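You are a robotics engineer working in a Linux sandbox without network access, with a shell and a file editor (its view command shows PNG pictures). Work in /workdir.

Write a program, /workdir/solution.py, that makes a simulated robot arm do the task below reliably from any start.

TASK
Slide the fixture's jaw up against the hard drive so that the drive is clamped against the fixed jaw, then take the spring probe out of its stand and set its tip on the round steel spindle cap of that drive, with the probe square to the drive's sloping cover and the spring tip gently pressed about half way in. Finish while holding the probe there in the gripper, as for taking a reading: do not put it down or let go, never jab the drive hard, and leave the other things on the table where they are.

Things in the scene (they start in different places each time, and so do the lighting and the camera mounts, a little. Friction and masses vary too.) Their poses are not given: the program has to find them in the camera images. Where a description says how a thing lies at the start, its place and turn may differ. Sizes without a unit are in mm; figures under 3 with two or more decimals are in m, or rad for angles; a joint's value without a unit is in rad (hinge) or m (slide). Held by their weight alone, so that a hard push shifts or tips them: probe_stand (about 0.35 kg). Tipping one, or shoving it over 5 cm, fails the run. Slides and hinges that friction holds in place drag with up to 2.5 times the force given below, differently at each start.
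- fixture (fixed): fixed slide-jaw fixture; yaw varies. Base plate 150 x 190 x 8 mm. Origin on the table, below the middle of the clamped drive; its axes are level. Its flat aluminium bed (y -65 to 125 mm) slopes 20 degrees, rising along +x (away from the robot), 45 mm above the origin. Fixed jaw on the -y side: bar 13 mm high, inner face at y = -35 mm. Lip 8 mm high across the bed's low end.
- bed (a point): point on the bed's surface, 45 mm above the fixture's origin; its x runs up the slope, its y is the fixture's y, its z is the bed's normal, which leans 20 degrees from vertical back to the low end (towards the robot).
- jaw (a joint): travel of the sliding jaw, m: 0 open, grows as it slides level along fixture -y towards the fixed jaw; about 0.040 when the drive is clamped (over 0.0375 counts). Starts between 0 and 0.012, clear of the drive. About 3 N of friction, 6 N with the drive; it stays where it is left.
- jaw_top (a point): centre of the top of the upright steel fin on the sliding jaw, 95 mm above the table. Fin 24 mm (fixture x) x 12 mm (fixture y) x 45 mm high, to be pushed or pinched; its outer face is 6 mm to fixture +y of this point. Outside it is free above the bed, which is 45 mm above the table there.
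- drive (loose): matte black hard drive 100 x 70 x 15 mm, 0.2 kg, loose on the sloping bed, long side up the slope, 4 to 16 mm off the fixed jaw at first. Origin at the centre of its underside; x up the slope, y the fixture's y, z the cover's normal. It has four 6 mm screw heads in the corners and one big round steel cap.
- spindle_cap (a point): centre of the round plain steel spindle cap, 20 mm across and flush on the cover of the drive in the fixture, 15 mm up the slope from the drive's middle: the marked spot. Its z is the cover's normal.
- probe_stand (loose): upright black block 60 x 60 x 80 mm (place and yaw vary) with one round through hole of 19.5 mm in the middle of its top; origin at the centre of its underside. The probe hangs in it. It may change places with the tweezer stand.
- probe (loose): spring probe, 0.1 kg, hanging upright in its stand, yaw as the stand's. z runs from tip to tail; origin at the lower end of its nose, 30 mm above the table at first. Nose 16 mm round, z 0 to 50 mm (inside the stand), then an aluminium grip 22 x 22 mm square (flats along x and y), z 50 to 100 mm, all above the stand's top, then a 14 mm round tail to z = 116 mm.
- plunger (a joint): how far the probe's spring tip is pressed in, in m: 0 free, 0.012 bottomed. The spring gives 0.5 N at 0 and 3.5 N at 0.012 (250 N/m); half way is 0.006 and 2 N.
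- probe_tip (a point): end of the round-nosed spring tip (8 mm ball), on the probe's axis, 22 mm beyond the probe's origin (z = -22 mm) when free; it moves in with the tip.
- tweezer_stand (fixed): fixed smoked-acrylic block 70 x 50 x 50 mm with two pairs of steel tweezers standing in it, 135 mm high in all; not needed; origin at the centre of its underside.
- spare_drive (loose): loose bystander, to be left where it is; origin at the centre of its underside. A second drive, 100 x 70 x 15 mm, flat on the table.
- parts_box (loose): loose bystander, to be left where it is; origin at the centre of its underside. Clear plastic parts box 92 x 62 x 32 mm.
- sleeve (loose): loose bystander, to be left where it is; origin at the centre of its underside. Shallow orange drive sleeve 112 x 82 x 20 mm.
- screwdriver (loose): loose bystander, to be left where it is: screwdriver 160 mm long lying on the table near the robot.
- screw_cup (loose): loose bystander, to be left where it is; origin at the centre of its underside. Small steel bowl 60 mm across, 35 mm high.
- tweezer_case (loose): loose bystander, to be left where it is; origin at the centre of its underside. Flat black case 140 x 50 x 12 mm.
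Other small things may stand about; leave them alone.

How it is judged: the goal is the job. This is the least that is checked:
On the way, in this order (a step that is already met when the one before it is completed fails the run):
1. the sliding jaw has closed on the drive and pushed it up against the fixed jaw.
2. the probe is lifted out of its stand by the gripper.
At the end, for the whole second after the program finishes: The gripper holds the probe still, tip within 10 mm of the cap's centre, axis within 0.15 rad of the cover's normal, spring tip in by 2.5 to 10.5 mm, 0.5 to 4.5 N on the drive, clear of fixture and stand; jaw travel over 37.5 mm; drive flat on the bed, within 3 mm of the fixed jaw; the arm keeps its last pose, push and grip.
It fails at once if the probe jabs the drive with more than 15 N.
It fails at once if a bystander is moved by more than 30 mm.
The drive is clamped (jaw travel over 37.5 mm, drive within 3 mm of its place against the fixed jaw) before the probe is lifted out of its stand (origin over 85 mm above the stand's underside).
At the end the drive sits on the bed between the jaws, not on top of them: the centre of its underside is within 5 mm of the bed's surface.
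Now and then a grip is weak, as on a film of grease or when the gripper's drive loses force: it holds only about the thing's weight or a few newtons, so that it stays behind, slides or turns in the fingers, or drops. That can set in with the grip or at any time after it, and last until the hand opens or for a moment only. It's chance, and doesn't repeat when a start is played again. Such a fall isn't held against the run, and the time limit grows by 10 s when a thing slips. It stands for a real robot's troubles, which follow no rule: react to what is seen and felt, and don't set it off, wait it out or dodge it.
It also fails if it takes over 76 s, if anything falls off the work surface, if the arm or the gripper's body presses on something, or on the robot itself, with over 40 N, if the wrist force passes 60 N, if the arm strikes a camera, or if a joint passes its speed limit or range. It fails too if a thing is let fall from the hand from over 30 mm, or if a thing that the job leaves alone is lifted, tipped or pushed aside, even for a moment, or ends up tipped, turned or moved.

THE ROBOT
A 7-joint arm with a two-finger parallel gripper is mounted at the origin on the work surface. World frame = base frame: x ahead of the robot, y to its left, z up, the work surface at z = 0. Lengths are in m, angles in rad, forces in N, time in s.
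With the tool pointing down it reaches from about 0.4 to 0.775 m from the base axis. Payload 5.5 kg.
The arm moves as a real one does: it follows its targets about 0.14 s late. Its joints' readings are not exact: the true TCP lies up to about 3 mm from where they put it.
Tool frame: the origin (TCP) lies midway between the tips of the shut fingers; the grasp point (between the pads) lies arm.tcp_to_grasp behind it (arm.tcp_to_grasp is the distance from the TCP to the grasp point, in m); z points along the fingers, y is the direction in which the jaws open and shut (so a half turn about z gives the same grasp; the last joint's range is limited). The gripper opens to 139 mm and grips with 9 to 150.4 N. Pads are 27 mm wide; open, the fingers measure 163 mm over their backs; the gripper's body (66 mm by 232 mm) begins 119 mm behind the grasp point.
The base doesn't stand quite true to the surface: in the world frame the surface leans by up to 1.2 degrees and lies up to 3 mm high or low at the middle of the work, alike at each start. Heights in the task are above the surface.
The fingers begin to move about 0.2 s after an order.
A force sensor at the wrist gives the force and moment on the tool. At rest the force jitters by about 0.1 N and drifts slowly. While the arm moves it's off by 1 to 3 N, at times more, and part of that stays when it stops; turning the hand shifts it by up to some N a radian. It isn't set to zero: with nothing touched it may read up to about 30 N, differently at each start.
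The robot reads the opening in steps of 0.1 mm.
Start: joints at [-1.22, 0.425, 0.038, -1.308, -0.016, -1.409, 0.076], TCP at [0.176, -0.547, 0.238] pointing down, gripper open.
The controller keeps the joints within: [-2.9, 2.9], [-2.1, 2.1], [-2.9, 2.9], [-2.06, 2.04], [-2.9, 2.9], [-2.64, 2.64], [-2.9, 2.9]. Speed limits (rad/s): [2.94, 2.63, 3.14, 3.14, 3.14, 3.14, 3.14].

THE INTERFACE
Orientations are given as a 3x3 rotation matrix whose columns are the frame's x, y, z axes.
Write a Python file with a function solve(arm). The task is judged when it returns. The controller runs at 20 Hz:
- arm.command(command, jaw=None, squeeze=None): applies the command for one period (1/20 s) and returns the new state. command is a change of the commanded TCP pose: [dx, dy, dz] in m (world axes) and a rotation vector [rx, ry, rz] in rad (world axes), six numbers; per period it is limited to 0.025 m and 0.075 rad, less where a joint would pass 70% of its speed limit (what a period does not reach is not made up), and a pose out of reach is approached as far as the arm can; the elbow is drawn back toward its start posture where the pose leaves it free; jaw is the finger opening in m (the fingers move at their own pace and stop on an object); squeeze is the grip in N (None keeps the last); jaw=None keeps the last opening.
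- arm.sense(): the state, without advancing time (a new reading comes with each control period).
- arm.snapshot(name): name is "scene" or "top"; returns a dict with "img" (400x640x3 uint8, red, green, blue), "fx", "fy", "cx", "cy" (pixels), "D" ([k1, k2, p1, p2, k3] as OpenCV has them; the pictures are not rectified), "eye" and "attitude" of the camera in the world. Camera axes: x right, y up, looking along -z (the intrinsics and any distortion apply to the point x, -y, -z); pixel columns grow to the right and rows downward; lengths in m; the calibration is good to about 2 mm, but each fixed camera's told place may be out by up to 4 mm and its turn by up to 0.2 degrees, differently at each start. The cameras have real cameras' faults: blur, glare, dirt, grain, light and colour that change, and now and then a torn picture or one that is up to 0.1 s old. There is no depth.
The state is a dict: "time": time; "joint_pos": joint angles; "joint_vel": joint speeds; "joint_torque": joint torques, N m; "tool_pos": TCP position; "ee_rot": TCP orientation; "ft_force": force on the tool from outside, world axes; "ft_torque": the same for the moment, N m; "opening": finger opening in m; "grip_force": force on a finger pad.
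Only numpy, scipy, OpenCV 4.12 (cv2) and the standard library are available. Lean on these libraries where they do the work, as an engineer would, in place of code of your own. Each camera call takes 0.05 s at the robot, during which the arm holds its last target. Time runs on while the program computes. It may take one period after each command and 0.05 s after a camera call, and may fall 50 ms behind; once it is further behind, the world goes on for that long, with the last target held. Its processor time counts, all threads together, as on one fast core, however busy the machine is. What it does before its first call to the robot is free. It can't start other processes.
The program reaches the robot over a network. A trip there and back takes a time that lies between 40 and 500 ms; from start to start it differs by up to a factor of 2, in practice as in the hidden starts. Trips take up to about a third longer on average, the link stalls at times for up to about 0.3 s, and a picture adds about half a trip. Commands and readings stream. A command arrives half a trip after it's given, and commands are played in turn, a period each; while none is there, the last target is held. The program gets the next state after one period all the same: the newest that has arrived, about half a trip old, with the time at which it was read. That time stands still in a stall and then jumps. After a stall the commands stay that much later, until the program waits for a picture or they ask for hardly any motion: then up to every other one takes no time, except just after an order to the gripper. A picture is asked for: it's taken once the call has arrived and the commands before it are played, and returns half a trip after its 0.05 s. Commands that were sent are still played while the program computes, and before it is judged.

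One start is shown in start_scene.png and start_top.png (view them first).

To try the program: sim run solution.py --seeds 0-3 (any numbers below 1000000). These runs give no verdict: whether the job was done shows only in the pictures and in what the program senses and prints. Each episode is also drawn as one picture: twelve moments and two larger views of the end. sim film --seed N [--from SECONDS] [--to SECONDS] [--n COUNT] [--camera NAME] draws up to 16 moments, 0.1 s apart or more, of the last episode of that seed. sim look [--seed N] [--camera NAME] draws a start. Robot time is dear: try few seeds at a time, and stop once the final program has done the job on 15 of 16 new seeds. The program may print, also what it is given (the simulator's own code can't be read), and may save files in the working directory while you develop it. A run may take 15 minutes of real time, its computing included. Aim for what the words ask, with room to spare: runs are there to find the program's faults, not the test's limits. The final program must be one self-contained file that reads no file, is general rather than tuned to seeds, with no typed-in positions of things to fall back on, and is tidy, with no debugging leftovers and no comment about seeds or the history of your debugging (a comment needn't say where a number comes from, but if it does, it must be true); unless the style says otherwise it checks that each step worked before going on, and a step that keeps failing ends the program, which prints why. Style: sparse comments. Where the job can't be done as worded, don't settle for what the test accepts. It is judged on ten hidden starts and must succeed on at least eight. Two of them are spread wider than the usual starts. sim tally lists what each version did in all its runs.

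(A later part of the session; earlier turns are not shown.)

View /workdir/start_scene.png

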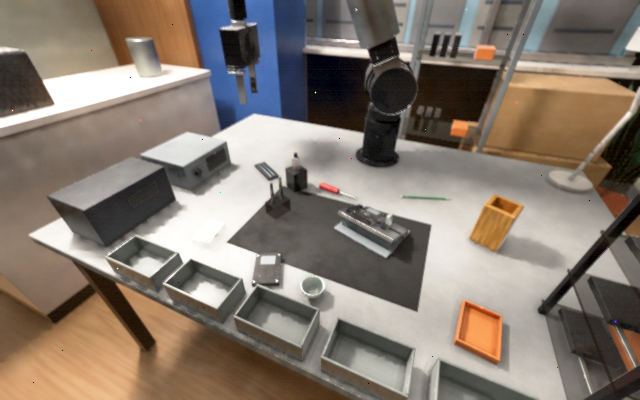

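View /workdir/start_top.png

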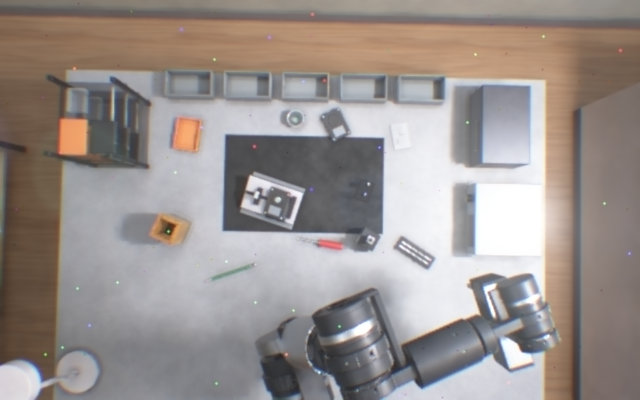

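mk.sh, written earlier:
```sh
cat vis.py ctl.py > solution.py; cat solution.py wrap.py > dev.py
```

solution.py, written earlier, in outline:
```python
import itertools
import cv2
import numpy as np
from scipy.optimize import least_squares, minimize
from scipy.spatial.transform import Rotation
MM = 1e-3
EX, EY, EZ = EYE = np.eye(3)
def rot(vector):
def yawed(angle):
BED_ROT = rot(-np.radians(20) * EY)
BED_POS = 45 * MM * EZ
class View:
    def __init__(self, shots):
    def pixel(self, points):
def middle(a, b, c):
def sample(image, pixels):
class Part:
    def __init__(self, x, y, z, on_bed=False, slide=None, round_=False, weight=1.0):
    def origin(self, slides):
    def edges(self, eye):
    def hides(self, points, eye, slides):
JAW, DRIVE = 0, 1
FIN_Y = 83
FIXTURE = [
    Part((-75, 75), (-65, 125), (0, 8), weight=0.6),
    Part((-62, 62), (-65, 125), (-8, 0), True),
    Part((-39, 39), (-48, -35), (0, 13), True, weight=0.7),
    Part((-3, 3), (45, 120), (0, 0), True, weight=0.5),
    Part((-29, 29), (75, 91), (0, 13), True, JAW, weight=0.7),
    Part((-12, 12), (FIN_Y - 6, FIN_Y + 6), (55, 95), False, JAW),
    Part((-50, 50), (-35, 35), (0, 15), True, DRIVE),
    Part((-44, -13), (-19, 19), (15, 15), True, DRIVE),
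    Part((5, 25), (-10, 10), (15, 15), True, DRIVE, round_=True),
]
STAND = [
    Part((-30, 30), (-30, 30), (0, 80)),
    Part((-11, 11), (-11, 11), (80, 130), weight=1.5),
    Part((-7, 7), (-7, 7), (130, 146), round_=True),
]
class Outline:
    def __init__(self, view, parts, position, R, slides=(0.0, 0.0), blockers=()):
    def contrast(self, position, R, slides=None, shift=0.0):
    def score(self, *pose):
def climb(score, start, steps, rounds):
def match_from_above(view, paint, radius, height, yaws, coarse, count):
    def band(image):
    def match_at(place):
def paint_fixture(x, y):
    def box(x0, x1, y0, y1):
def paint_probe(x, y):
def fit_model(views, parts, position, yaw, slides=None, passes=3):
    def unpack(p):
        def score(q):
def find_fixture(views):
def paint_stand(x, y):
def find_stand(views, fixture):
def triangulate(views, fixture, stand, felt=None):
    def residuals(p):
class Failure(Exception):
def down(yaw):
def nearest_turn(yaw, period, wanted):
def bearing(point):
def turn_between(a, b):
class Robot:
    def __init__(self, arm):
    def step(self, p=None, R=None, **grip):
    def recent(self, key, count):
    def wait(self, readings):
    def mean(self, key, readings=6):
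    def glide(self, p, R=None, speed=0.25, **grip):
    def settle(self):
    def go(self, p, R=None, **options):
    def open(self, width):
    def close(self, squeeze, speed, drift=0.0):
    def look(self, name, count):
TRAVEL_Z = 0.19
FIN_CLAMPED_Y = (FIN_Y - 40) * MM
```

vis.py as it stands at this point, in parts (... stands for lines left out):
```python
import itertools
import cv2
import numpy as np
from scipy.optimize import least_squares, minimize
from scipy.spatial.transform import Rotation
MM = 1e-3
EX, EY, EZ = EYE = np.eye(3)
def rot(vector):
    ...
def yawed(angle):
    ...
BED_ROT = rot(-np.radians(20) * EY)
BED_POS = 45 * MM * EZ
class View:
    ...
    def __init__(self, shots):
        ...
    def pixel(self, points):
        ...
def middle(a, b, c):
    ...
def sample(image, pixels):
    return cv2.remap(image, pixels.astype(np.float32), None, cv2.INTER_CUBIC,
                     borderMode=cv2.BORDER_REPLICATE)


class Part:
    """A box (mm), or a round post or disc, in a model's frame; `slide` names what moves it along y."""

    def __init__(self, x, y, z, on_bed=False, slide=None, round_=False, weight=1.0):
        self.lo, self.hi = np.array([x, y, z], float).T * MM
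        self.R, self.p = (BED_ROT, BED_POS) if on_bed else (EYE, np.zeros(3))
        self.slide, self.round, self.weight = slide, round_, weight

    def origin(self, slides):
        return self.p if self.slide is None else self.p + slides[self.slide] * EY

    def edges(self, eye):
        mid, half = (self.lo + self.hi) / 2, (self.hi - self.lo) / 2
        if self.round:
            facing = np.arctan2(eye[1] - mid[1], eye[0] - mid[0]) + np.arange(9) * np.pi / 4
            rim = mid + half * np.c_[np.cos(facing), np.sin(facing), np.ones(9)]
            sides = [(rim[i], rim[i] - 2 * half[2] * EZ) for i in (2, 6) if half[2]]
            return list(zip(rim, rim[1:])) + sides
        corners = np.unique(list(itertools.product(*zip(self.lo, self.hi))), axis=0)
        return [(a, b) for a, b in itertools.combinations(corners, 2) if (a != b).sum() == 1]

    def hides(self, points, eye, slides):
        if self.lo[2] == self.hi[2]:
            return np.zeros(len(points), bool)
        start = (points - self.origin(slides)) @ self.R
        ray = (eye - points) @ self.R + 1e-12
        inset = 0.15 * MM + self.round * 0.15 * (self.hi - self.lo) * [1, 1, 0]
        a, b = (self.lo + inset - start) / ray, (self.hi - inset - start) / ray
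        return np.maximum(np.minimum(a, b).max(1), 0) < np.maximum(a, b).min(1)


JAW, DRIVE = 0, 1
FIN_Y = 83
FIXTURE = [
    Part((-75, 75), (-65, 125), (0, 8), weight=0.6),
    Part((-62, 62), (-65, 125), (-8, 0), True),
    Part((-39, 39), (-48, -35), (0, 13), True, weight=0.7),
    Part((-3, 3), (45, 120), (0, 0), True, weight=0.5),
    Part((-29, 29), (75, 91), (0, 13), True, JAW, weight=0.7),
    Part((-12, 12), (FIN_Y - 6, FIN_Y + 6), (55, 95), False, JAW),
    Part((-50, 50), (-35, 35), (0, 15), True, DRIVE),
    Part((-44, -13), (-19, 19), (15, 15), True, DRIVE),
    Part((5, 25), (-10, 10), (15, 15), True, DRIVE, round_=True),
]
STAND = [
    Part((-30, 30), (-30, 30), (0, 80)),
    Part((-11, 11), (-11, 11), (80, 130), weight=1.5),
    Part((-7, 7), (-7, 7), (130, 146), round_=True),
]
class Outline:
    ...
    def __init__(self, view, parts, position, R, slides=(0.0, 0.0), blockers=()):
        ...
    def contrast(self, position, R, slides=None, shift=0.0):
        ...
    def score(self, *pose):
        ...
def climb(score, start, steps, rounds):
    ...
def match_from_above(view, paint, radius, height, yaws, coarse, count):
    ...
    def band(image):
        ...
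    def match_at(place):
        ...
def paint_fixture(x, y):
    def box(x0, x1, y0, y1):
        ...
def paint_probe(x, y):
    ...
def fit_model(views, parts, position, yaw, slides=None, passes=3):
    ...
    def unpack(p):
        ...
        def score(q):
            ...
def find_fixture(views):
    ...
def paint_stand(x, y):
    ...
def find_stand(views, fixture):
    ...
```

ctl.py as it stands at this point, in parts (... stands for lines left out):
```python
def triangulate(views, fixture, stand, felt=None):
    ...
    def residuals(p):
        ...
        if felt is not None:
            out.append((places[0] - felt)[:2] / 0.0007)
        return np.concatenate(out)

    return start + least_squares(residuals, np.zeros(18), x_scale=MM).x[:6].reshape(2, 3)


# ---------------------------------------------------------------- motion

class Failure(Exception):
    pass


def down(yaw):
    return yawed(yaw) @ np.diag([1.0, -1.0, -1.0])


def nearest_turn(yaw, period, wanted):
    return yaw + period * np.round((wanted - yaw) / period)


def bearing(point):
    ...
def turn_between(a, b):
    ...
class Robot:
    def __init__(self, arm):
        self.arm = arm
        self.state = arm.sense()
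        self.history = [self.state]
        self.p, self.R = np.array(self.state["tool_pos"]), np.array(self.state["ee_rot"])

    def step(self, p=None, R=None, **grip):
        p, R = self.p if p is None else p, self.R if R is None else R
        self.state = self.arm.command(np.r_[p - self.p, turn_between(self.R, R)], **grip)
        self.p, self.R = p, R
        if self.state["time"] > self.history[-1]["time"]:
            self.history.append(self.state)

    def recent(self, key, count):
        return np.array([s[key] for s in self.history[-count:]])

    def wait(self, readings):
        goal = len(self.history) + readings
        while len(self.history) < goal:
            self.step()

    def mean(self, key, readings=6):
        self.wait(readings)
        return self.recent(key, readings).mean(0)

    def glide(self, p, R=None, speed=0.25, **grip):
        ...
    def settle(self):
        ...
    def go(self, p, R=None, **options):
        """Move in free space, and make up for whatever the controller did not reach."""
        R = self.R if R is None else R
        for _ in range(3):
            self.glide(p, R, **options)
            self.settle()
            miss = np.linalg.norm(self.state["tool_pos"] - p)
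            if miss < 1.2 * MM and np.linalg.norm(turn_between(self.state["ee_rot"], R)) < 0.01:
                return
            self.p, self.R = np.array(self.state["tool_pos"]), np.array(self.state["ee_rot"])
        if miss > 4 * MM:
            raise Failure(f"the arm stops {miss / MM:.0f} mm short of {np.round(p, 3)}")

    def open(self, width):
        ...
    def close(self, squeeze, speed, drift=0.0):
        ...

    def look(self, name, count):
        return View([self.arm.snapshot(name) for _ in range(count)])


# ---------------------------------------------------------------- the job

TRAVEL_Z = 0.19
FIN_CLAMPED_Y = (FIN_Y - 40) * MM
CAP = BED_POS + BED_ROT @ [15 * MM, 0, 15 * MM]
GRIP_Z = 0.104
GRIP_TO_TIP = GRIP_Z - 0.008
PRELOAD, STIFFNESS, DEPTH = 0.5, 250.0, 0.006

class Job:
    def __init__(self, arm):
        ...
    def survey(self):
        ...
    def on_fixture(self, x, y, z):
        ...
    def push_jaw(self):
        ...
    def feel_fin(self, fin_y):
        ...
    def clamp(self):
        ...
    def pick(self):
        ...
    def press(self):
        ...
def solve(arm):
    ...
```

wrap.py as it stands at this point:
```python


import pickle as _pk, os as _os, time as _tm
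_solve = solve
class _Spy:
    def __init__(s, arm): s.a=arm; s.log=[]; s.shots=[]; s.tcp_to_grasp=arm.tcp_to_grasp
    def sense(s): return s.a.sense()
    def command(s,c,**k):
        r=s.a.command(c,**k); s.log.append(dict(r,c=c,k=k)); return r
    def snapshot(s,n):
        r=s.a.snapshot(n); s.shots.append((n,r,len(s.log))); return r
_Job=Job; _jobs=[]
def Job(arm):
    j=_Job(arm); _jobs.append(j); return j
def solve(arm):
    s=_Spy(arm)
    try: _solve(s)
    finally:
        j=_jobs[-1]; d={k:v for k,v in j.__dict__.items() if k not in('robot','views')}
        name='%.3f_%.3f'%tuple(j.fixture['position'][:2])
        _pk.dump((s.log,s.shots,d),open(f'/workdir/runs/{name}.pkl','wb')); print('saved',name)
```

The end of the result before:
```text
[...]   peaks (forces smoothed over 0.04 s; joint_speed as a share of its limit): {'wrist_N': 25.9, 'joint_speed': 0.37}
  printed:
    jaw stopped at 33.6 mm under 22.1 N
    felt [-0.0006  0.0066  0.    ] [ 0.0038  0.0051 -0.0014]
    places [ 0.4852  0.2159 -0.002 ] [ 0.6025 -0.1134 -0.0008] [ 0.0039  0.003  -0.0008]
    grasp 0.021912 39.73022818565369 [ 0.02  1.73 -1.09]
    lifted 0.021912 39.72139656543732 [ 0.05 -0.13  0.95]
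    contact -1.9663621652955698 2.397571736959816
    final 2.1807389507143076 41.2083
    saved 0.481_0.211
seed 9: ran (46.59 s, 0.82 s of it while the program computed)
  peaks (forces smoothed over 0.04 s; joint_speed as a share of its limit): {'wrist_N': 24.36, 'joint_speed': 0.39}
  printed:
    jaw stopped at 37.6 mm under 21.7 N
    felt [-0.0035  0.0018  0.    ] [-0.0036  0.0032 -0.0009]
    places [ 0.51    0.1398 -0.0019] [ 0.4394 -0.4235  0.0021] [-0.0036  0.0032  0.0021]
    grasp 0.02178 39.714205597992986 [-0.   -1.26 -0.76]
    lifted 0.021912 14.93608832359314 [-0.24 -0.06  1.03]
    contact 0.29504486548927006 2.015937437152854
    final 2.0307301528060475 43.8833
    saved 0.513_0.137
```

```bash
cd /workdir; cat > a3.py <<'E'
from solution import *
import pickle,glob,sys,os
np.set_printoptions(precision=1,suppress=True,linewidth=200)
ds=np.arange(-8,8.1,.5);tot=0;rows=[]
for fn in sorted(glob.glob('runs/*'),key=os.path.getmtime):
    log,shots,d=pickle.load(open(fn,'rb'));f=d['fixture'];R=d['axes']
    v=View([s[1] for s in shots[6:9]]);r=[];cur=[]
    for idx in ([5],[4],[7,8],[6],[0,1]):
        sl=np.array([-.04,0.]);o=Outline(v,[FIXTURE[i] for i in idx],f['position'],R,sl,FIXTURE)
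        sc=[o.score(f['position']+R[:,1]*x*MM,R,None,f['shift']) for x in ds];r.append(ds[np.argmax(sc)]);cur.append(sc)
    print(fn,np.array(r));tot=tot+np.array(cur);rows.append(r)
    g=np.array([s['grip_force'] for s in log]);op=np.array([s['opening'] for s in log]);i=np.argmax(g>35)
    if g[i:].min()<30: print([(round(s['time'],2),round(s['grip_force'],1),round(s['opening']*1e3,1),round(s['tool_pos'][2],3)) for s in log[i-5::6]])
print(ds[tot.argmax(1)],np.median(rows,0))
E
python3 a3.py
cat > a4.py <<'E'
from solution import *
import pickle,glob,sys,os
T=[]
for fn in sorted(glob.glob('runs/*'),key=os.path.getmtime)[-int(sys.argv[1]):]:
    log,shots,d=pickle.load(open(fn,'rb'));cap=d['origin']+d['axes']@CAP
    for sl in (slice(6,9),slice(-3,None)):
        v=View([s[1] for s in shots[sl]]);c=v.pixel(cap+.012*EZ).astype(int)-18
        im=np.mean([s[1]['img'] for s in shots[sl]],0)[c[1]:c[1]+36,c[0]:c[0]+36];im=(im-im.min())/(np.percentile(im,98)-im.min())
        T.append(cv2.resize(im*255,None,fx=9,fy=9,interpolation=cv2.INTER_CUBIC)[...,::-1].clip(0,255).astype(np.uint8))
T+=[T[0]*0]*(-len(T)%6)
cv2.imwrite('pics/a.png',np.vstack([np.hstack(T[i:i+6]) for i in range(0,len(T),6)]))
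E
python3 a4.py 11
```

View /workdir/pics/a.png

```text
runs/0.659_-0.035.pkl [ 1.  -3.5  3.   0.5 -0.5]
runs/0.586_0.062.pkl [4.5 0.  3.  1.5 2.5]
runs/0.625_0.193.pkl [ 3.5 -3.5  0.   0.5  0. ]
runs/0.474_0.017.pkl [ 5.5  2.   3.5 -0.5  0.5]
runs/0.457_0.182.pkl [ 3.   8.   4.  -8.   0.5]
runs/0.485_-0.024.pkl [ 5.   1.5  3.  -6.5  0. ]
runs/0.592_0.115.pkl [ 3.  -4.5  0.5 -3.   0. ]
runs/0.620_0.226.pkl [ 5.  -1.   0.5 -1.5  0. ]
runs/0.633_0.084.pkl [ 4.   1.   0.5 -6.  -1. ]
runs/0.481_0.211.pkl [ 3.5  0.   1.  -1.   0. ]
runs/0.513_0.137.pkl [5.5 0.5 0.5 0.5 0. ]
[(26.77, 0.0, 31.3, np.float64(0.095)), (27.08, 39.7, 21.8, np.float64(0.095)), (27.38, 39.7, 21.8, np.float64(0.095)), (27.68, 14.9, 21.9, np.float64(0.095)), (27.98, 14.9, 21.9, np.float64(0.099)), (28.28, 14.9, 21.9, np.float64(0.124)), (28.58, 14.9, 21.9, np.float64(0.154)), (28.88, 14.9, 21.9, np.float64(0.18)), (29.18, 14.9, 21.9, np.float64(0.189)), (29.93, 14.9, 21.9, np.float64(0.19)), (30.23, 14.9, 21.9, np.float64(0.19)), (30.53, 14.9, 21.9, np.float64(0.214)), (30.83, 14.9, 21.9, np.float64(0.26)), (31.12, 14.9, 21.9, np.float64(0.269)), (31.44, 14.9, 21.9, np.float64(0.27)), (31.73, 14.9, 21.9, np.float64(0.271)), (32.03, 14.9, 21.9, np.float64(0.271)), (32.33, 14.9, 21.9, np.float64(0.271)), (32.64, 14.9, 21.9, np.float64(0.272)), (32.93, 14.9, 21.9, np.float64(0.272)), (33.23, 14.9, 21.9, np.float64(0.27)), (33.51, 14.9, 21.9, np.float64(0.237)), (33.84, 14.9, 21.9, np.float64(0.185)), (34.14, 14.9, 21.9, np.float64(0.179)), (34.44, 14.9, 21.9, np.float64(0.18)), (34.74, 14.9, 21.9, np.float64(0.18)), (36.38, 14.9, 21.9, np.float64(0.18)), (36.66, 14.9, 21.9, np.float64(0.18)), (36.98, 14.9, 21.9, np.float64(0.179)), (37.25, 14.9, 21.9, np.float64(0.177)), (37.58, 14.9, 21.9, np.float64(0.175)), (37.88, 14.9, 21.9, np.float64(0.172)), (38.17, 14.9, 21.9, np.float64(0.17)), (38.48, 14.9, 21.9, np.float64(0.168)), (38.77, 14.9, 21.9, np.float64(0.166)), (39.08, 14.9, 21.9, np.float64(0.163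)), (39.38, 14.9, 21.9, np.float64(0.161)), (39.65, 14.9, 21.9, np.float64(0.159)), (39.98, 14.9, 21.9, np.float64(0.157)), (40.28, 14.9, 21.9, np.float64(0.154)), (40.56, 14.9, 21.9, np.float64(0.152)), (40.86, 14.9, 21.9, np.float64(0.15)), (41.16, 14.9, 21.9, np.float64(0.148)), (41.44, 14.9, 21.9, np.float64(0.146)), (41.77, 14.9, 21.9, np.float64(0.143)), (42.08, 14.9, 21.9, np.float64(0.141)), (42.38, 14.9, 21.9, np.float64(0.139)), (42.67, 14.9, 21.9, np.float64(0.136)), (42.96, 14.9, 21.9, np.float64(0.136)), (43.27, 14.9, 21.9, np.float64(0.136)), (43.57, 14.9, 21.9, np.float64(0.136)), (43.88, 14.9, 21.9, np.float64(0.136))]
[3.5 0.5 0.5 1.  0. ] [ 4.  0.  1. -1.  0.]
```

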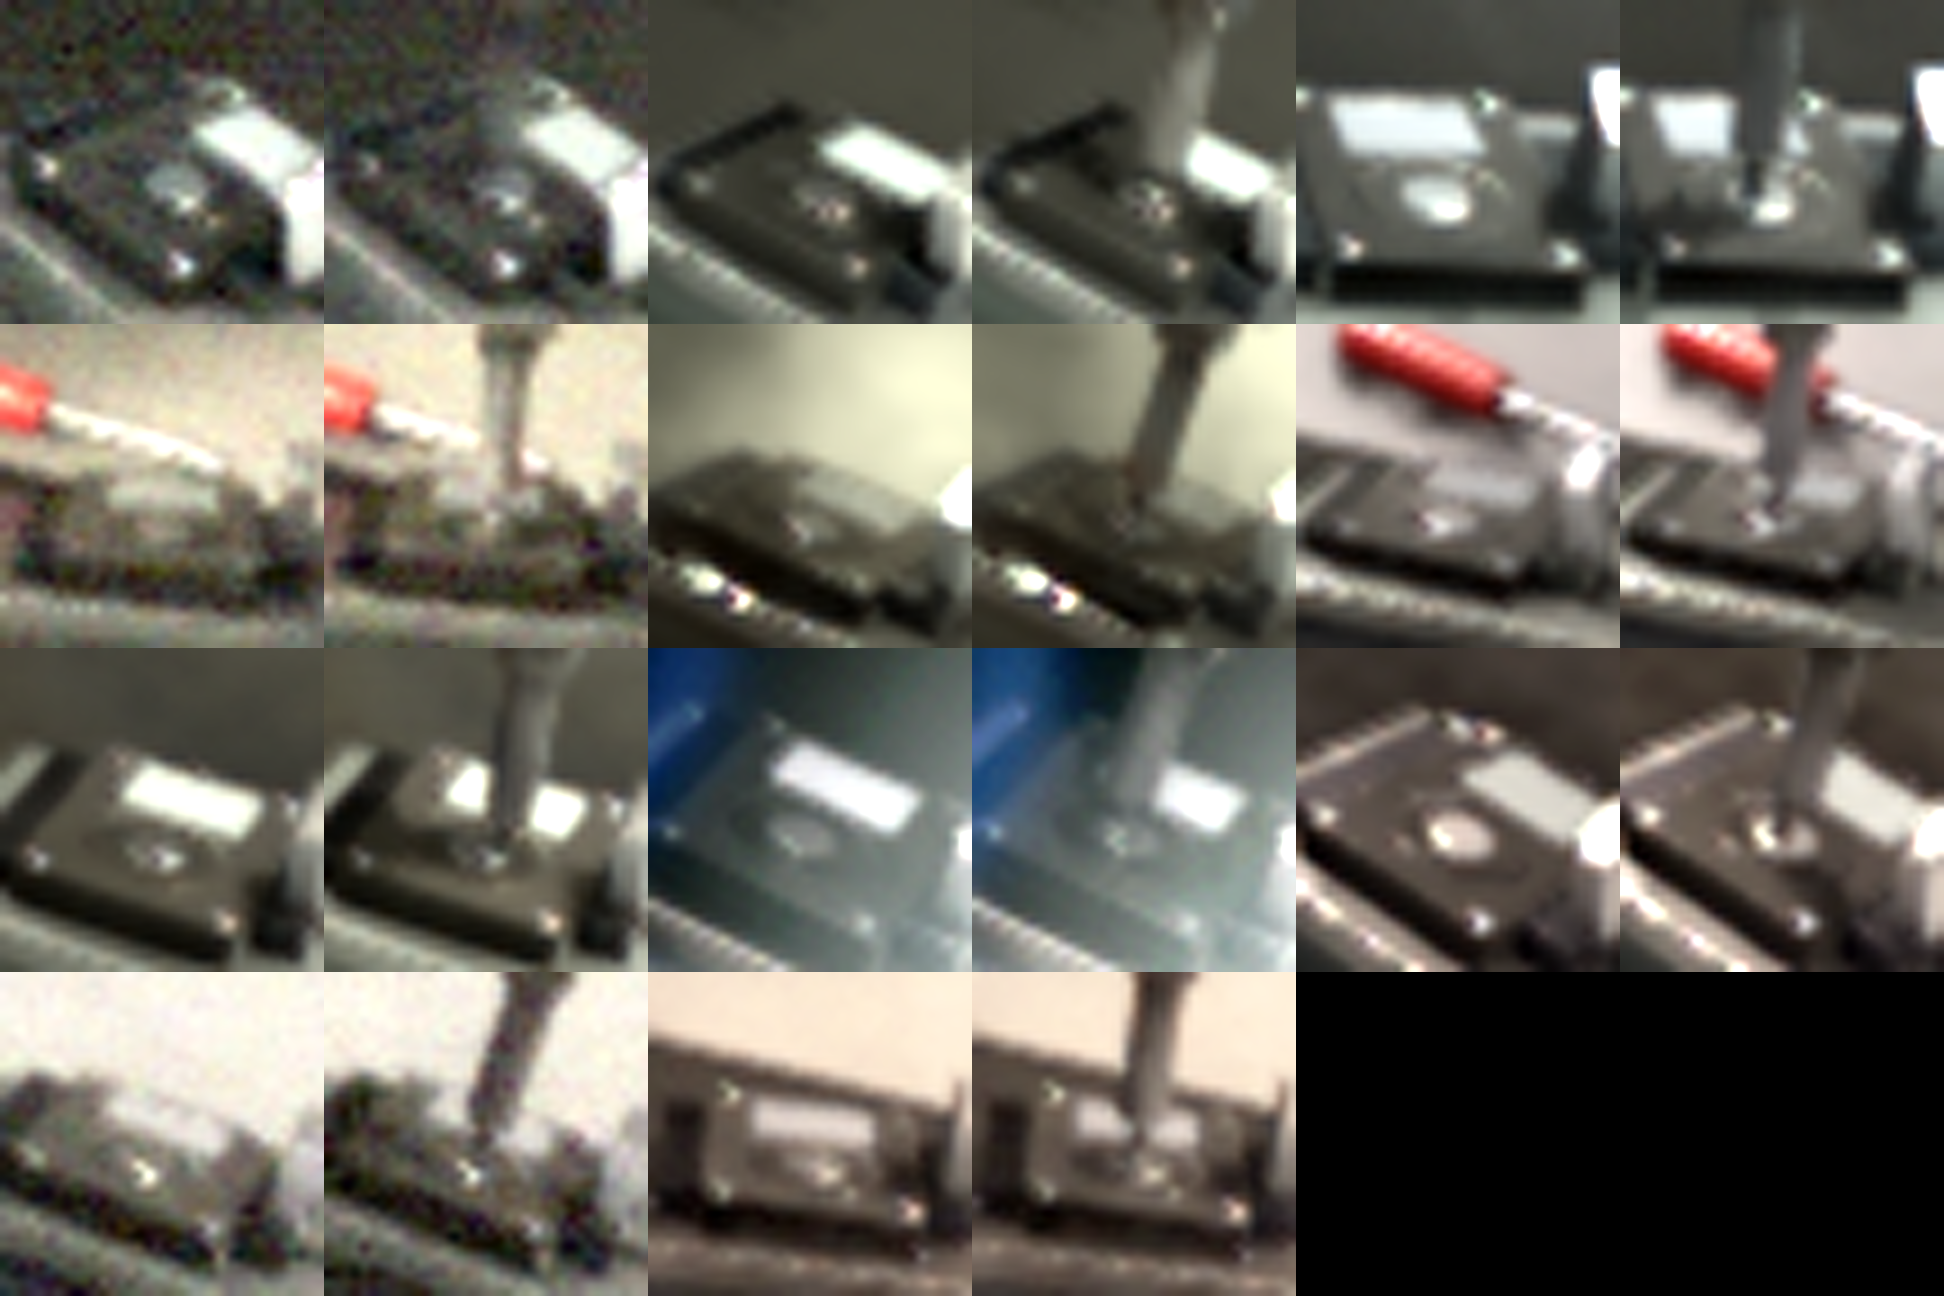

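```bash
cd /workdir; python3 - <<'E'
s=open('vis.py').read()
s=s.replace("FIN_Y = 83","FIN_Y = 86.5").replace("(-29, 29), (75, 91)","(-29, 29), (75, 93)")
s+='''

def change_map(before, now):
    """How strongly each pixel differs between two views, broad changes of light aside."""
    diff = np.log(now.grey + 10) - np.log(before.grey + 10)
    broad = cv2.medianBlur(np.clip(128 + 100 * diff, 0, 255).astype(np.uint8), 31)
    diff -= cv2.blur((broad.astype(np.float32) - 128) / 100, (9, 9))
    jitter = np.sqrt(np.pi / 2) * np.abs(diff - cv2.GaussianBlur(diff, (0, 0), 1.5))
    jitter = cv2.medianBlur(np.clip(1000 * jitter, 0, 255).astype(np.uint8), 31).astype(np.float32) / 1000
    return 1 - np.exp(-(diff / (4 * jitter + 0.04)) ** 2)


def silhouette_match(view, change, tips, axes, length, shift=0.0):
    """For each candidate probe (tip, axis): change inside its outline, up to `length` mm, less that around it."""
    along, across = (g.ravel() for g in np.mgrid[-12:length:3, -18:19:3])
    radius = np.select([along < 0, along < 22, along < 72, along < 122, along < 138], [-3, 3.1, 8, 11, 7], -3)
    inside = abs(across) < radius
    around = ~inside & (abs(across) > radius + 1.5) & (abs(across) < np.maximum(radius, 8) + 8)
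    used = inside | around
    weights = (inside / inside.sum() - around / around.sum())[used]
    sideways = np.cross(axes, tips - view.eye)
    sideways /= np.linalg.norm(sideways, axis=1, keepdims=True)
    a, b, c = (view.pixel(tips + 0.05 * d).astype(np.float32) for d in (0, axes, sideways))
    basis = np.c_[along, across][used].astype(np.float32) / 50
    pixels = (a + shift)[:, None] + basis @ np.stack([b - a, c - a], 1)
    return sample(change, pixels) @ weights
'''
open('vis.py','w').write(s)
E
sh mk.sh
cat > a5.py <<'E'
from solution import *
import pickle,glob,sys,os,time
np.set_printoptions(precision=2,suppress=True,linewidth=220)
T=[]
for fn in sorted(glob.glob('runs/*'),key=os.path.getmtime):
    log,shots,d=pickle.load(open(fn,'rb'));f=d['fixture'];A=d['axes']
    b=View([s[1] for s in shots[6:9]]);v=View([s[1] for s in shots[-6:-3]]);st=log[shots[-6][2]-1]
    t=time.time();ch=change_map(b,v);m=A@[0,.02,.05];shift=v.pixel(f['position']+m)+f['shift']-v.pixel(d['origin']+m)
    R=st['ee_rot'];g=st['tool_pos']-.0115*R[:,2]
    th,sl,x=(q.ravel() for q in np.meshgrid(np.arange(-.36,.37,.03),np.arange(-.021,.055,.003),np.arange(-.006,.0061,.002)))
    dirs=np.c_[np.sin(th),0*th,np.cos(th)];tips=dirs*(GRIP_TO_TIP+sl)[:,None]+x[:,None]*EX
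    sc=silhouette_match(v,ch,g+tips@R.T,-dirs@R.T,70,shift)
    pen=sc-.3*abs(th)-1.5*abs(sl)-6*abs(x);i=pen.argmax()
    print(fn,'score %.2f th %.2f slide %.0f x %.0f tipx %.1f'%(sc[i],th[i],sl[i]*1e3,x[i]*1e3,tips[i,0]*1e3),'far %.2f'%sc[abs(tips[:,0])>.012].max(),round(time.time()-t,2))
    c=v.pixel(g+.05*R[:,2]).astype(int)-35;im=cv2.resize(np.hstack([v.grey[c[1]:c[1]+70,c[0]:c[0]+70]*1.3,255*ch[c[1]:c[1]+70,c[0]:c[0]+70]]),None,fx=4,fy=4).clip(0,255).astype(np.uint8);im=cv2.cvtColor(im,8)
    P=(v.pixel(g+np.array([tips[i],tips[i]-dirs[i]*.07])@R.T)+shift-c+.5)*4+[280,0];cv2.line(im,*[tuple(p.astype(int)) for p in P],(0,0,255));T.append(im)
    L=log[shots[-6][2]:];n=-R[:,2];z=np.array([s['tool_pos']@n for s in L]);F=np.array([s['ft_force']@n for s in L]);z=(z[0]-z)*1e3
    print('   ',np.array([F[(z>a)&(z<=a+2.5)].mean()-F[:6].mean() for a in np.arange(0,z.max()-.2,2.5)]))
T+=[T[0]*0]*(-len(T)%3)
cv2.imwrite('pics/a.png',np.vstack([np.hstack(T[i:i+3]) for i in range(0,len(T),3)]))
E
OMP_NUM_THREADS=1 python3 a5.py
```

View /workdir/pics/a.png

```text
runs/0.659_-0.035.pkl score 0.20 th -0.03 slide 9 x -2 tipx -5.1 far 0.17 0.04
    [ 0.04  0.1  -0.06 -0.19  0.03 -0.07  0.17 -0.1  -0.22 -0.09 -0.    0.06 -0.16 -0.02 -0.11 -0.08  0.6   1.39  1.75]
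runs/0.586_0.062.pkl score 0.87 th 0.03 slide -0 x 2 tipx 4.9 far 0.72 0.02
    [ 0.09 -0.18 -0.15 -0.13 -0.21 -0.11 -0.28 -0.17 -0.06 -0.02 -0.12 -0.11  0.12  0.06 -0.11 -0.11  0.1   1.    1.46  1.95]
runs/0.625_0.193.pkl score 0.48 th 0.00 slide -0 x 0 tipx 0.0 far 0.33 0.02
    [ 0.1   0.03 -0.09 -0.06  0.16 -0.03  0.06  0.02  0.16  0.14 -0.05 -0.    0.11 -0.06 -0.1  -0.03  0.21  1.18  2.05]
runs/0.474_0.017.pkl score 0.53 th 0.00 slide -9 x -2 tipx -2.0 far 0.34 0.02
    [-0.05 -0.42 -0.38 -0.11  0.03 -0.09 -0.17 -0.18 -0.18  0.05  0.01 -0.1  -0.12 -0.28 -0.18 -0.01 -0.11  0.28  1.13  1.85]
runs/0.457_0.182.pkl score 0.68 th -0.03 slide -0 x 0 tipx -2.9 far 0.38 0.02
    [ 0.09 -0.15  0.18  0.13  0.19  0.09 -0.   -0.06  0.11  0.11  0.13  0.16  0.1   0.15  0.13  0.06 -0.02  0.5   1.2   1.81]
runs/0.485_-0.024.pkl score 0.76 th 0.00 slide 3 x 0 tipx 0.0 far 0.49 0.02
    [0.05 0.27 0.34 0.37 0.16 0.19 0.21 0.33 0.32 0.25 0.22 0.35 0.35 0.2  0.23 0.42 0.67 1.54 1.93]
runs/0.592_0.115.pkl score 0.71 th 0.06 slide -0 x 2 tipx 7.8 far 0.64 0.02
    [ 0.01  0.   -0.06 -0.   -0.01  0.04 -0.07 -0.07 -0.01 -0.12 -0.07 -0.24  0.07 -0.01 -0.06  0.01  0.36  1.02  1.8   1.93]
runs/0.620_0.226.pkl score 0.65 th 0.00 slide -6 x -2 tipx -2.0 far 0.39 0.02
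    [ 0.18  0.06  0.15  0.38  0.17  0.23  0.1   0.15  0.13 -0.19 -0.01 -0.01 -0.04  0.08  0.02  0.03  0.15  0.23  0.87  1.46  1.85]
runs/0.633_0.084.pkl score 0.67 th 0.00 slide -0 x 0 tipx 0.0 far 0.41 0.02
    [ 0.06 -0.06  0.1   0.17  0.13  0.04  0.14 -0.08  0.16  0.1  -0.09 -0.06 -0.12  0.06  0.07  0.16  0.    0.31  1.25  1.74]
runs/0.481_0.211.pkl score 0.92 th 0.03 slide -0 x 2 tipx 4.9 far 0.66 0.02
    [-0.16 -0.14 -0.14  0.08 -0.06 -0.08 -0.17 -0.09  0.07 -0.23 -0.01 -0.12 -0.16 -0.07 -0.07  0.04 -0.19  0.72  1.49  2.27]
runs/0.513_0.137.pkl score 0.89 th 0.00 slide -0 x 2 tipx 2.0 far 0.55 0.02
    [0.18 0.51 0.23 0.36 0.4  0.35 0.47 0.32 0.47 0.39 0.57 0.46 0.18 0.5  0.36 0.39 0.76 1.5  2.02]
```

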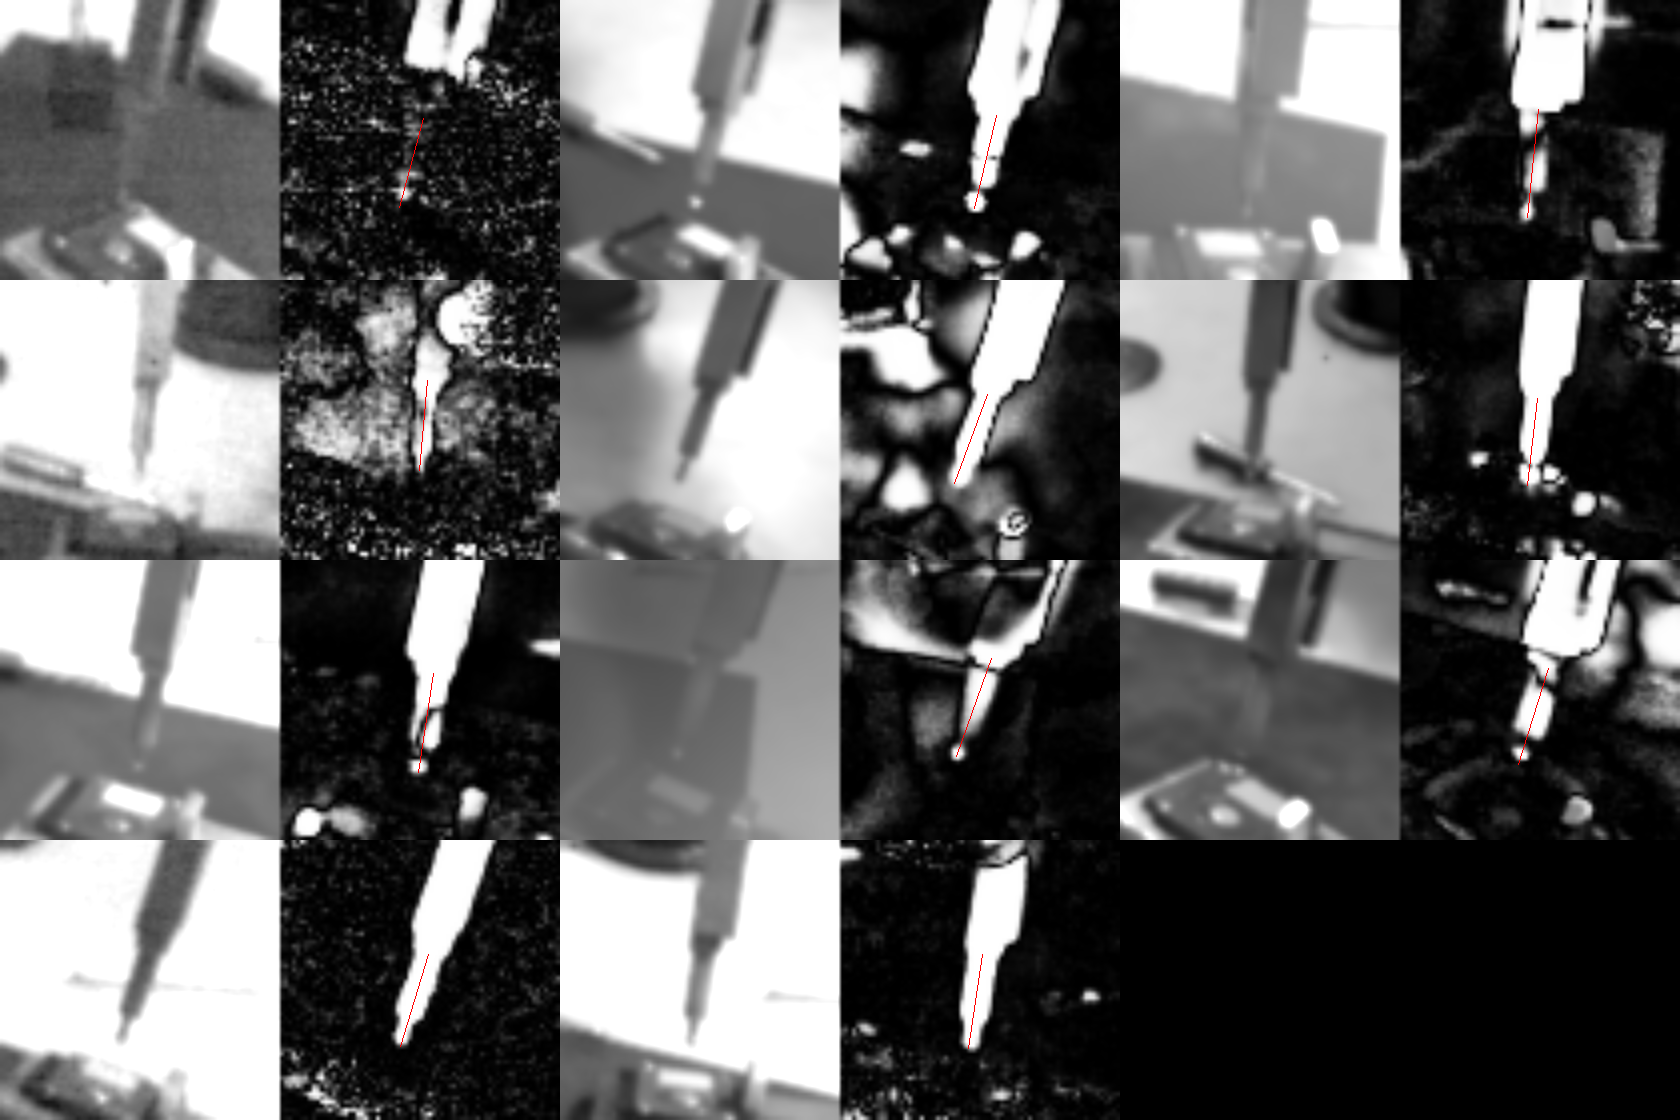

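```bash
cd /workdir; python3 - <<'E'
s=open('ctl.py').read()
s=s.replace('''class Failure(Exception):
    pass
''','''class Failure(Exception):
    pass


class Slip(Exception):
    pass
''')
s=s.replace('''        self.history = [self.state]
''','''        self.history = [self.state]
        self.holding = None
''')
s=s.replace('''            self.history.append(self.state)

''','''            self.history.append(self.state)
        if self.holding:
            self.watch_grip()

    def watch_grip(self):
        if self.state["opening"] < 0.010:
            self.holding = None
            raise Slip("the probe slipped out of the fingers")
        if self.holding < FIRM_SQUEEZE and self.recent("grip_force", 2).max() < 0.6 * self.holding:
            print("the grip has weakened, squeezing harder")
            self.holding = FIRM_SQUEEZE
            self.step(squeeze=FIRM_SQUEEZE)

''')
s=s.replace('''# ---------------------------------------------------------------- motion
''','''# ---------------------------------------------------------------- motion

SQUEEZE, FIRM_SQUEEZE = 40, 100

''')
s=s.replace('''            self.p, self.R = np.array(self.state["tool_pos"]), np.array(self.state["ee_rot"])
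        if miss''','''            self.resync()
        if miss''')
s=s.replace('''        self.p, self.R = np.array(self.state["tool_pos"]), np.array(self.state["ee_rot"])

    def step''','''        self.resync()

    def resync(self):
        self.p, self.R = np.array(self.state["tool_pos"]), np.array(self.state["ee_rot"])

    def step''')
s=s[:s.index("TRAVEL_Z =")]+'''TRAVEL_Z, CLEAR_Z, CARRY_Z = 0.19, 0.23, 0.28
FIN_CLAMPED_Y = (FIN_Y - 40) * MM
CAP = BED_POS + BED_ROT @ [15 * MM, 0, 15 * MM]
GRIP_Z = 0.104
GRIP_TO_TIP = GRIP_Z - 0.008
PRELOAD, STIFFNESS, HALF_WAY = 0.5, 250.0, 2.0


class Job:
    def __init__(self, arm):
        self.robot = Robot(arm)
        self.pads = -arm.tcp_to_grasp * EZ
        self.park = self.robot.p, self.robot.R

    def look_around(self):
        return [self.robot.look(name, 3) for name in ("top", "scene")]

    def survey(self):
        tries = []
        for _ in range(3):
            views = self.look_around()
            fixture = find_fixture(views)
            stand = find_stand(views, fixture)
            tries.append((min(fixture["score"] / 4.0, stand["score"] / 6.6), views, fixture, stand))
            if tries[-1][0] > 1:
                break
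        quality, self.views, self.fixture, self.stand = max(tries, key=lambda t: t[0])
        if quality < 0.75:
            raise Failure("cannot make out the fixture and the probe in the pictures")
        self.origin, self.foot = triangulate(self.views, self.fixture, self.stand)
        self.axes = yawed(self.fixture["yaw"])
        self.across_yaw = nearest_turn(self.fixture["yaw"] + np.pi / 2, np.pi, bearing(self.origin) - 0.25)

    def on_fixture(self, x, y, z):
        return self.origin + self.axes @ [x, y, z]

    def push_jaw(self):
        """One closing finger pushes the fin, so the squeeze limits the force. Returns the fin's final y."""
        robot, along = self.robot, self.axes[:, 1]
        robot.glide(self.on_fixture(0, 0.039, TRAVEL_Z), down(self.fixture["yaw"]), jaw=0.139)
        robot.go(self.on_fixture(0, 0.039, 0.125))
        robot.go(self.on_fixture(0, 0.039, 0.081), speed=0.06)
        free = robot.mean("ft_force", 3)
        for squeeze, drift in ((11, -0.011), (14, -0.003)):
            robot.close(squeeze, 0.06, drift * along)
            push = (robot.mean("ft_force", 3) - free) @ along
            fin_y = (robot.state["tool_pos"] - self.origin) @ along + robot.state["opening"] / 2 - 0.006
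            print(f"jaw stopped {(fin_y - FIN_CLAMPED_Y) / MM:+.1f} mm from where expected, under {push:.1f} N")
            if push > 17 and abs(fin_y - FIN_CLAMPED_Y) < 0.011:
                robot.open(robot.state["opening"] + 0.02)
                return fin_y
        robot.open(0.06)
        raise Failure("the jaw does not close on the drive")

    def feel_fin(self, fin_y):
        """A light pinch across the fin gives its x."""
        robot, up_slope = self.robot, self.axes[:, 0]
        robot.go(self.on_fixture(0, fin_y + 0.002, 0.083), down(self.across_yaw), jaw=0.052)
        free = robot.mean("ft_force", 2)
        robot.close(9, 0.08)
        pull = (robot.mean("ft_force", 2) - free) @ up_slope
        slack = robot.state["opening"] - 0.024
        fin_x = (robot.state["tool_pos"] - self.origin) @ up_slope + np.sign(pull) * max(slack, 0) / 2
        robot.open(0.05)
        if not -0.002 < slack < 0.016:
            raise Failure("the fin is not between the fingers")
        return fin_x

    def looks_clamped(self):
        self.backdrop = self.robot.look("scene", 3)
        place, shift = self.fixture["position"], self.fixture["shift"]
        moving = [part for part in FIXTURE if part.slide is not None]
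        clamped, unmoved = (
            Outline(self.backdrop, moving, place, self.axes, slides, FIXTURE).score(place, self.axes, None, shift)
            for slides in ((-0.040, 0.0), self.fixture["slides"]))
        return clamped > unmoved

    def clamp(self):
        robot = self.robot
        for _ in range(2):
            fin_y = self.push_jaw()
            self.felt = self.on_fixture(self.feel_fin(fin_y), fin_y - FIN_CLAMPED_Y, 0)
            self.origin, self.foot = triangulate(self.views, self.fixture, self.stand, self.felt)
            robot.glide(np.r_[robot.p[:2], TRAVEL_Z])
            self.hover_over_stand()
            if self.looks_clamped():
                return
        raise Failure("the pictures do not show the drive clamped")

    def hover_over_stand(self):
        wanted = bearing(self.foot) + 0.6 * (self.across_yaw - bearing(self.origin))
        yaw = nearest_turn(self.stand["yaw"], np.pi / 2, wanted)
        self.robot.go(self.foot + TRAVEL_Z * EZ, down(yaw), jaw=0.055)

    def grip_probe(self):
        robot = self.robot
        for _ in range(3):
            robot.close(SQUEEZE, 0.04)
            if abs(robot.state["opening"] - 0.022) < 0.002 and robot.state["grip_force"] > 0.7 * SQUEEZE:
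                robot.holding = SQUEEZE
                return
            print(f"poor grip: {robot.state['opening'] / MM:.1f} mm, {robot.state['grip_force']:.0f} N")
            robot.open(0.04)
        raise Failure("cannot get a firm grip on the probe")

    def take_from_stand(self):
        robot = self.robot
        robot.go(self.foot + GRIP_Z * EZ + self.pads, speed=0.08)
        self.grip_probe()
        self.turn, self.tip = 0.0, self.pads + GRIP_TO_TIP * EZ
        robot.glide(self.foot + CLEAR_Z * EZ, speed=0.08)

    def recover(self):
        """Clear the cameras' view after a slip and look for the probe."""
        robot = self.robot
        robot.settle()
        robot.open(0.055)
        robot.glide(np.r_[robot.p[:2], max(robot.p[2], CLEAR_Z)])
        robot.go(*self.park)
        views = self.look_around()
        stand = find_stand(views, self.fixture)
        print("recover", stand, self.stand)
        if np.linalg.norm(stand["position"] - self.stand["position"]) > 0.03:
            raise Failure("the probe is not in its stand")
        self.stand = stand
        _, self.foot = triangulate(self.views, self.fixture, stand, self.felt)
        self.hover_over_stand()

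    def aim(self):
        """TCP pose at which the probe, as now held, just touches the cap squarely; and the cover's normal."""
        tilt = self.axes @ BED_ROT @ self.axes.T
        R = tilt @ down(self.across_yaw) @ rot(-self.turn * EY)
        return self.on_fixture(*CAP) - R @ self.tip, R, tilt[:, 2]

    def sight_probe(self):
        """Check in the picture how the probe sits in the fingers. Returns whether it has slid or turned."""
        view = self.robot.look("scene", 3)
        p, R = self.robot.state["tool_pos"], self.robot.state["ee_rot"]
        mark = self.axes @ [0, 0.02, 0.05]
        shift = (view.pixel(self.fixture["position"] + mark) + self.fixture["shift"]
                 - view.pixel(self.origin + mark))
        turns, slides, sides = (g.ravel() for g in np.mgrid[-0.6:0.61:0.03, -0.021:0.055:0.003, -0.004:0.005:0.002])
        pointing = np.c_[np.sin(self.turn + turns), 0 * turns, np.cos(self.turn + turns)]
        length = np.linalg.norm(self.tip - self.pads) + slides
        tips = self.pads + pointing * length[:, None] + np.outer(sides, rot(self.turn * EY) @ EX)
        match = silhouette_match(view, change_map(self.backdrop, view), p + tips @ R.T, -pointing @ R.T, 70, shift)
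        match -= 0.2 * abs(turns) + 1.0 * abs(slides) + 6 * abs(sides)
        best = match.argmax()
        as_held = match[(abs(turns) < 0.04) & (abs(slides) < 0.01)].max()
        print("sight", match[best].round(2), as_held.round(2), turns[best].round(2), slides[best].round(3), sides[best].round(3))
        if match[best] < max(as_held + 0.1, 0.4):
            return False
        print(f"the probe has slid {slides[best] / MM:.0f} mm and turned {turns[best]:.2f} rad in the fingers")
        self.turn, self.tip = self.turn + turns[best], tips[best]
        return True

    def carry(self):
        robot = self.robot
        touch, R, normal = self.aim()
        robot.glide(np.r_[robot.p[:2] * min(1, 0.71 / np.linalg.norm(robot.p[:2])), CARRY_Z])
        robot.glide(np.r_[touch[:2], CARRY_Z], R)
        # A probe that has slid down to its tail reaches further.
        gap = 0.045 if robot.state["opening"] > 0.019 else 0.065
        robot.go(touch + gap * normal)
        if self.sight_probe():
            touch, R, normal = self.aim()
            robot.go(touch + 0.03 * normal, R, speed=0.05)

    def press(self):
        robot = self.robot
        touch, _, normal = self.aim()
        first = len(robot.history)
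        zero = robot.mean("ft_force") @ normal
        load = 0.0
        while load < 0.8:
            while robot.recent("ft_force", 3).mean(0) @ normal - zero < 1.1:
                if (robot.p - touch) @ normal < -0.028:
                    raise Failure("the tip does not meet the drive")
                # Commands never run far ahead of the readings, however slow the link.
                lead = (robot.state["tool_pos"] - robot.p) @ normal
                robot.step(robot.p - normal * (0.45 * MM if lead < 4.5 * MM else 0))
            robot.settle()
            force = robot.mean("ft_force") @ normal
            # The sensor's zero is taken from the last stretch before contact.
            heights, forces = (robot.recent(k, len(robot.history) - first) @ normal for k in ("tool_pos", "ft_force"))
            clear = heights - heights[-1] - np.clip((force - zero - PRELOAD) / STIFFNESS, 0, 0.012)
            before = (clear > 0.002) & (clear < 0.010)
            if before.sum() > 5:
                zero = np.median(forces[before])
            load = force - zero
            if load < 0.8:
                zero = max(zero, force - 0.5)
        for _ in range(8):
            move = np.clip((load - HALF_WAY) / STIFFNESS, -0.004, 0.005)
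            robot.glide(robot.p + move * normal, speed=0.01)
            robot.wait(6)
            robot.settle()
            load = robot.mean("ft_force", 8) @ normal - zero
            height = (robot.state["tool_pos"] - touch) @ normal
            if abs(load - HALF_WAY) < 0.3:
                print(f"holding the probe on the cap: {load:.2f} N, tip about {(load - PRELOAD) / STIFFNESS / MM:.1f} mm in, "
                      f"hand {-height / MM:.1f} mm past the expected contact")
                return
            if height < -0.028:
                break
        raise Failure(f"the spring force stays at {load:.1f} N")

    def run(self):
        self.survey()
        self.clamp()
        for attempt in range(3):
            try:
                if attempt:
                    self.recover()
                self.take_from_stand()
                self.carry()
                return self.press()
            except Slip as why:
                print(why)
        raise Failure("the probe keeps slipping")


def solve(arm):
    try:
        Job(arm).run()
    except Failure as why:
        print("stopped:", why)
'''
open('ctl.py','w').write(s)
s=open('wrap.py').read()
s=s.replace("('robot','views')","('robot','views','backdrop')").replace("    finally:\n","    finally:\n        [s.snapshot('scene') for i in range(3)]\n").replace("print('saved',name)","print('saved',name,j.fixture['score'].round(1),j.stand['score'].round(1),(j.origin-j.fixture['position']).round(4))")
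open('wrap.py','w').write(s)
E
sh mk.sh; mkdir -p old; mv runs/* old/; cat > r.sh <<'E'
p=$1; shift; for s in "$@"; do sim run $p --seeds $s | grep -v -e drawn -e '1 run' -e printed: | sed 's/(forces smoothed.*limit)//'; done
E
sh r.sh dev.py 100 101 102 103 104 105 106 107
```

```text
seed 100: ran (39.66 s, 0.86 s of it while the program computed)
  peaks : {'wrist_N': 24.09, 'joint_speed': 0.37}
    jaw stopped +2.8 mm from where expected, under 22.2 N
    sight 0.43 0.41 -0.03 -0.021 0.0
    holding the probe on the cap: 2.01 N, tip about 6.0 mm in, hand 7.1 mm past the expected contact
    saved 0.605_0.015 6.0 8.6 [ 0.0045  0.0065 -0.0004]
seed 101: ran (40.02 s, 0.9 s of it while the program computed)
  peaks : {'wrist_N': 23.04, 'joint_speed': 0.38}
    jaw stopped -0.6 mm from where expected, under 21.9 N
    sight 0.55 0.55 0.0 -0.003 0.0
    holding the probe on the cap: 1.91 N, tip about 5.6 mm in, hand 6.9 mm past the expected contact
    saved 0.612_0.104 6.5 9.1 [ 0.0015  0.0012 -0.003 ]
seed 102: ran (43.28 s, 0.86 s of it while the program computed)
  peaks : {'wrist_N': 23.22, 'joint_speed': 0.37}
    jaw stopped -0.5 mm from where expected, under 22.3 N
    sight 0.57 0.57 0.0 0.0 0.0
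    holding the probe on the cap: 1.97 N, tip about 5.9 mm in, hand 8.9 mm past the expected contact
    saved 0.558_0.148 6.4 9.2 [-0.0003 -0.0039 -0.0006]
seed 103: ran (41.36 s, 0.78 s of it while the program computed)
  peaks : {'wrist_N': 27.68, 'joint_speed': 0.52}
    jaw stopped -2.4 mm from where expected, under 22.2 N
    sight 0.7 0.69 0.06 -0.009 0.0
    holding the probe on the cap: 2.04 N, tip about 6.1 mm in, hand 6.5 mm past the expected contact
    saved 0.455_-0.041 5.1 8.4 [ 0.0006 -0.0088  0.0001]
seed 104: ran (41.43 s, 0.82 s of it while the program computed)
  peaks : {'wrist_N': 23.6, 'joint_speed': 0.38}
    jaw stopped -0.1 mm from where expected, under 22.0 N
    the grip has weakened, squeezing harder
    sight 0.87 0.87 0.03 0.0 0.0
    holding the probe on the cap: 2.15 N, tip about 6.6 mm in, hand 6.4 mm past the expected contact
    saved 0.488_0.116 5.8 7.9 [ 0.0073  0.0003 -0.0035]
seed 105: ran (47.12 s, 0.79 s of it while the program computed)
  peaks : {'wrist_N': 24.07, 'joint_speed': 0.37}
    jaw stopped -0.7 mm from where expected, under 22.0 N
    sight 0.83 0.83 0.0 0.0 0.002
    holding the probe on the cap: 1.92 N, tip about 5.7 mm in, hand 8.1 mm past the expected contact
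    saved 0.584_0.226 6.1 9.0 [-0.0041 -0.0043 -0.0002]
seed 106: ran (46.08 s, 0.85 s of it while the program computed)
  peaks : {'wrist_N': 24.67, 'joint_speed': 0.4}
    jaw stopped +1.1 mm from where expected, under 21.9 N
    poor grip: 22.0 mm, 3 N
    poor grip: 21.9 mm, 16 N
    sight 0.66 0.64 0.0 0.015 0.0
    holding the probe on the cap: 2.12 N, tip about 6.5 mm in, hand 6.0 mm past the expected contact
    saved 0.637_-0.017 6.2 8.9 [0.0008 0.002  0.0012]
seed 107: ran (43.66 s, 0.86 s of it while the program computed)
  peaks : {'wrist_N': 25.8, 'joint_speed': 0.38}
    jaw stopped +4.2 mm from where expected, under 21.9 N
    sight 0.61 0.61 0.0 -0.003 -0.002
    holding the probe on the cap: 2.25 N, tip about 7.0 mm in, hand 9.1 mm past the expected contact
    saved 0.560_0.059 7.1 9.6 [ 0.0042  0.0066 -0.0029]
```

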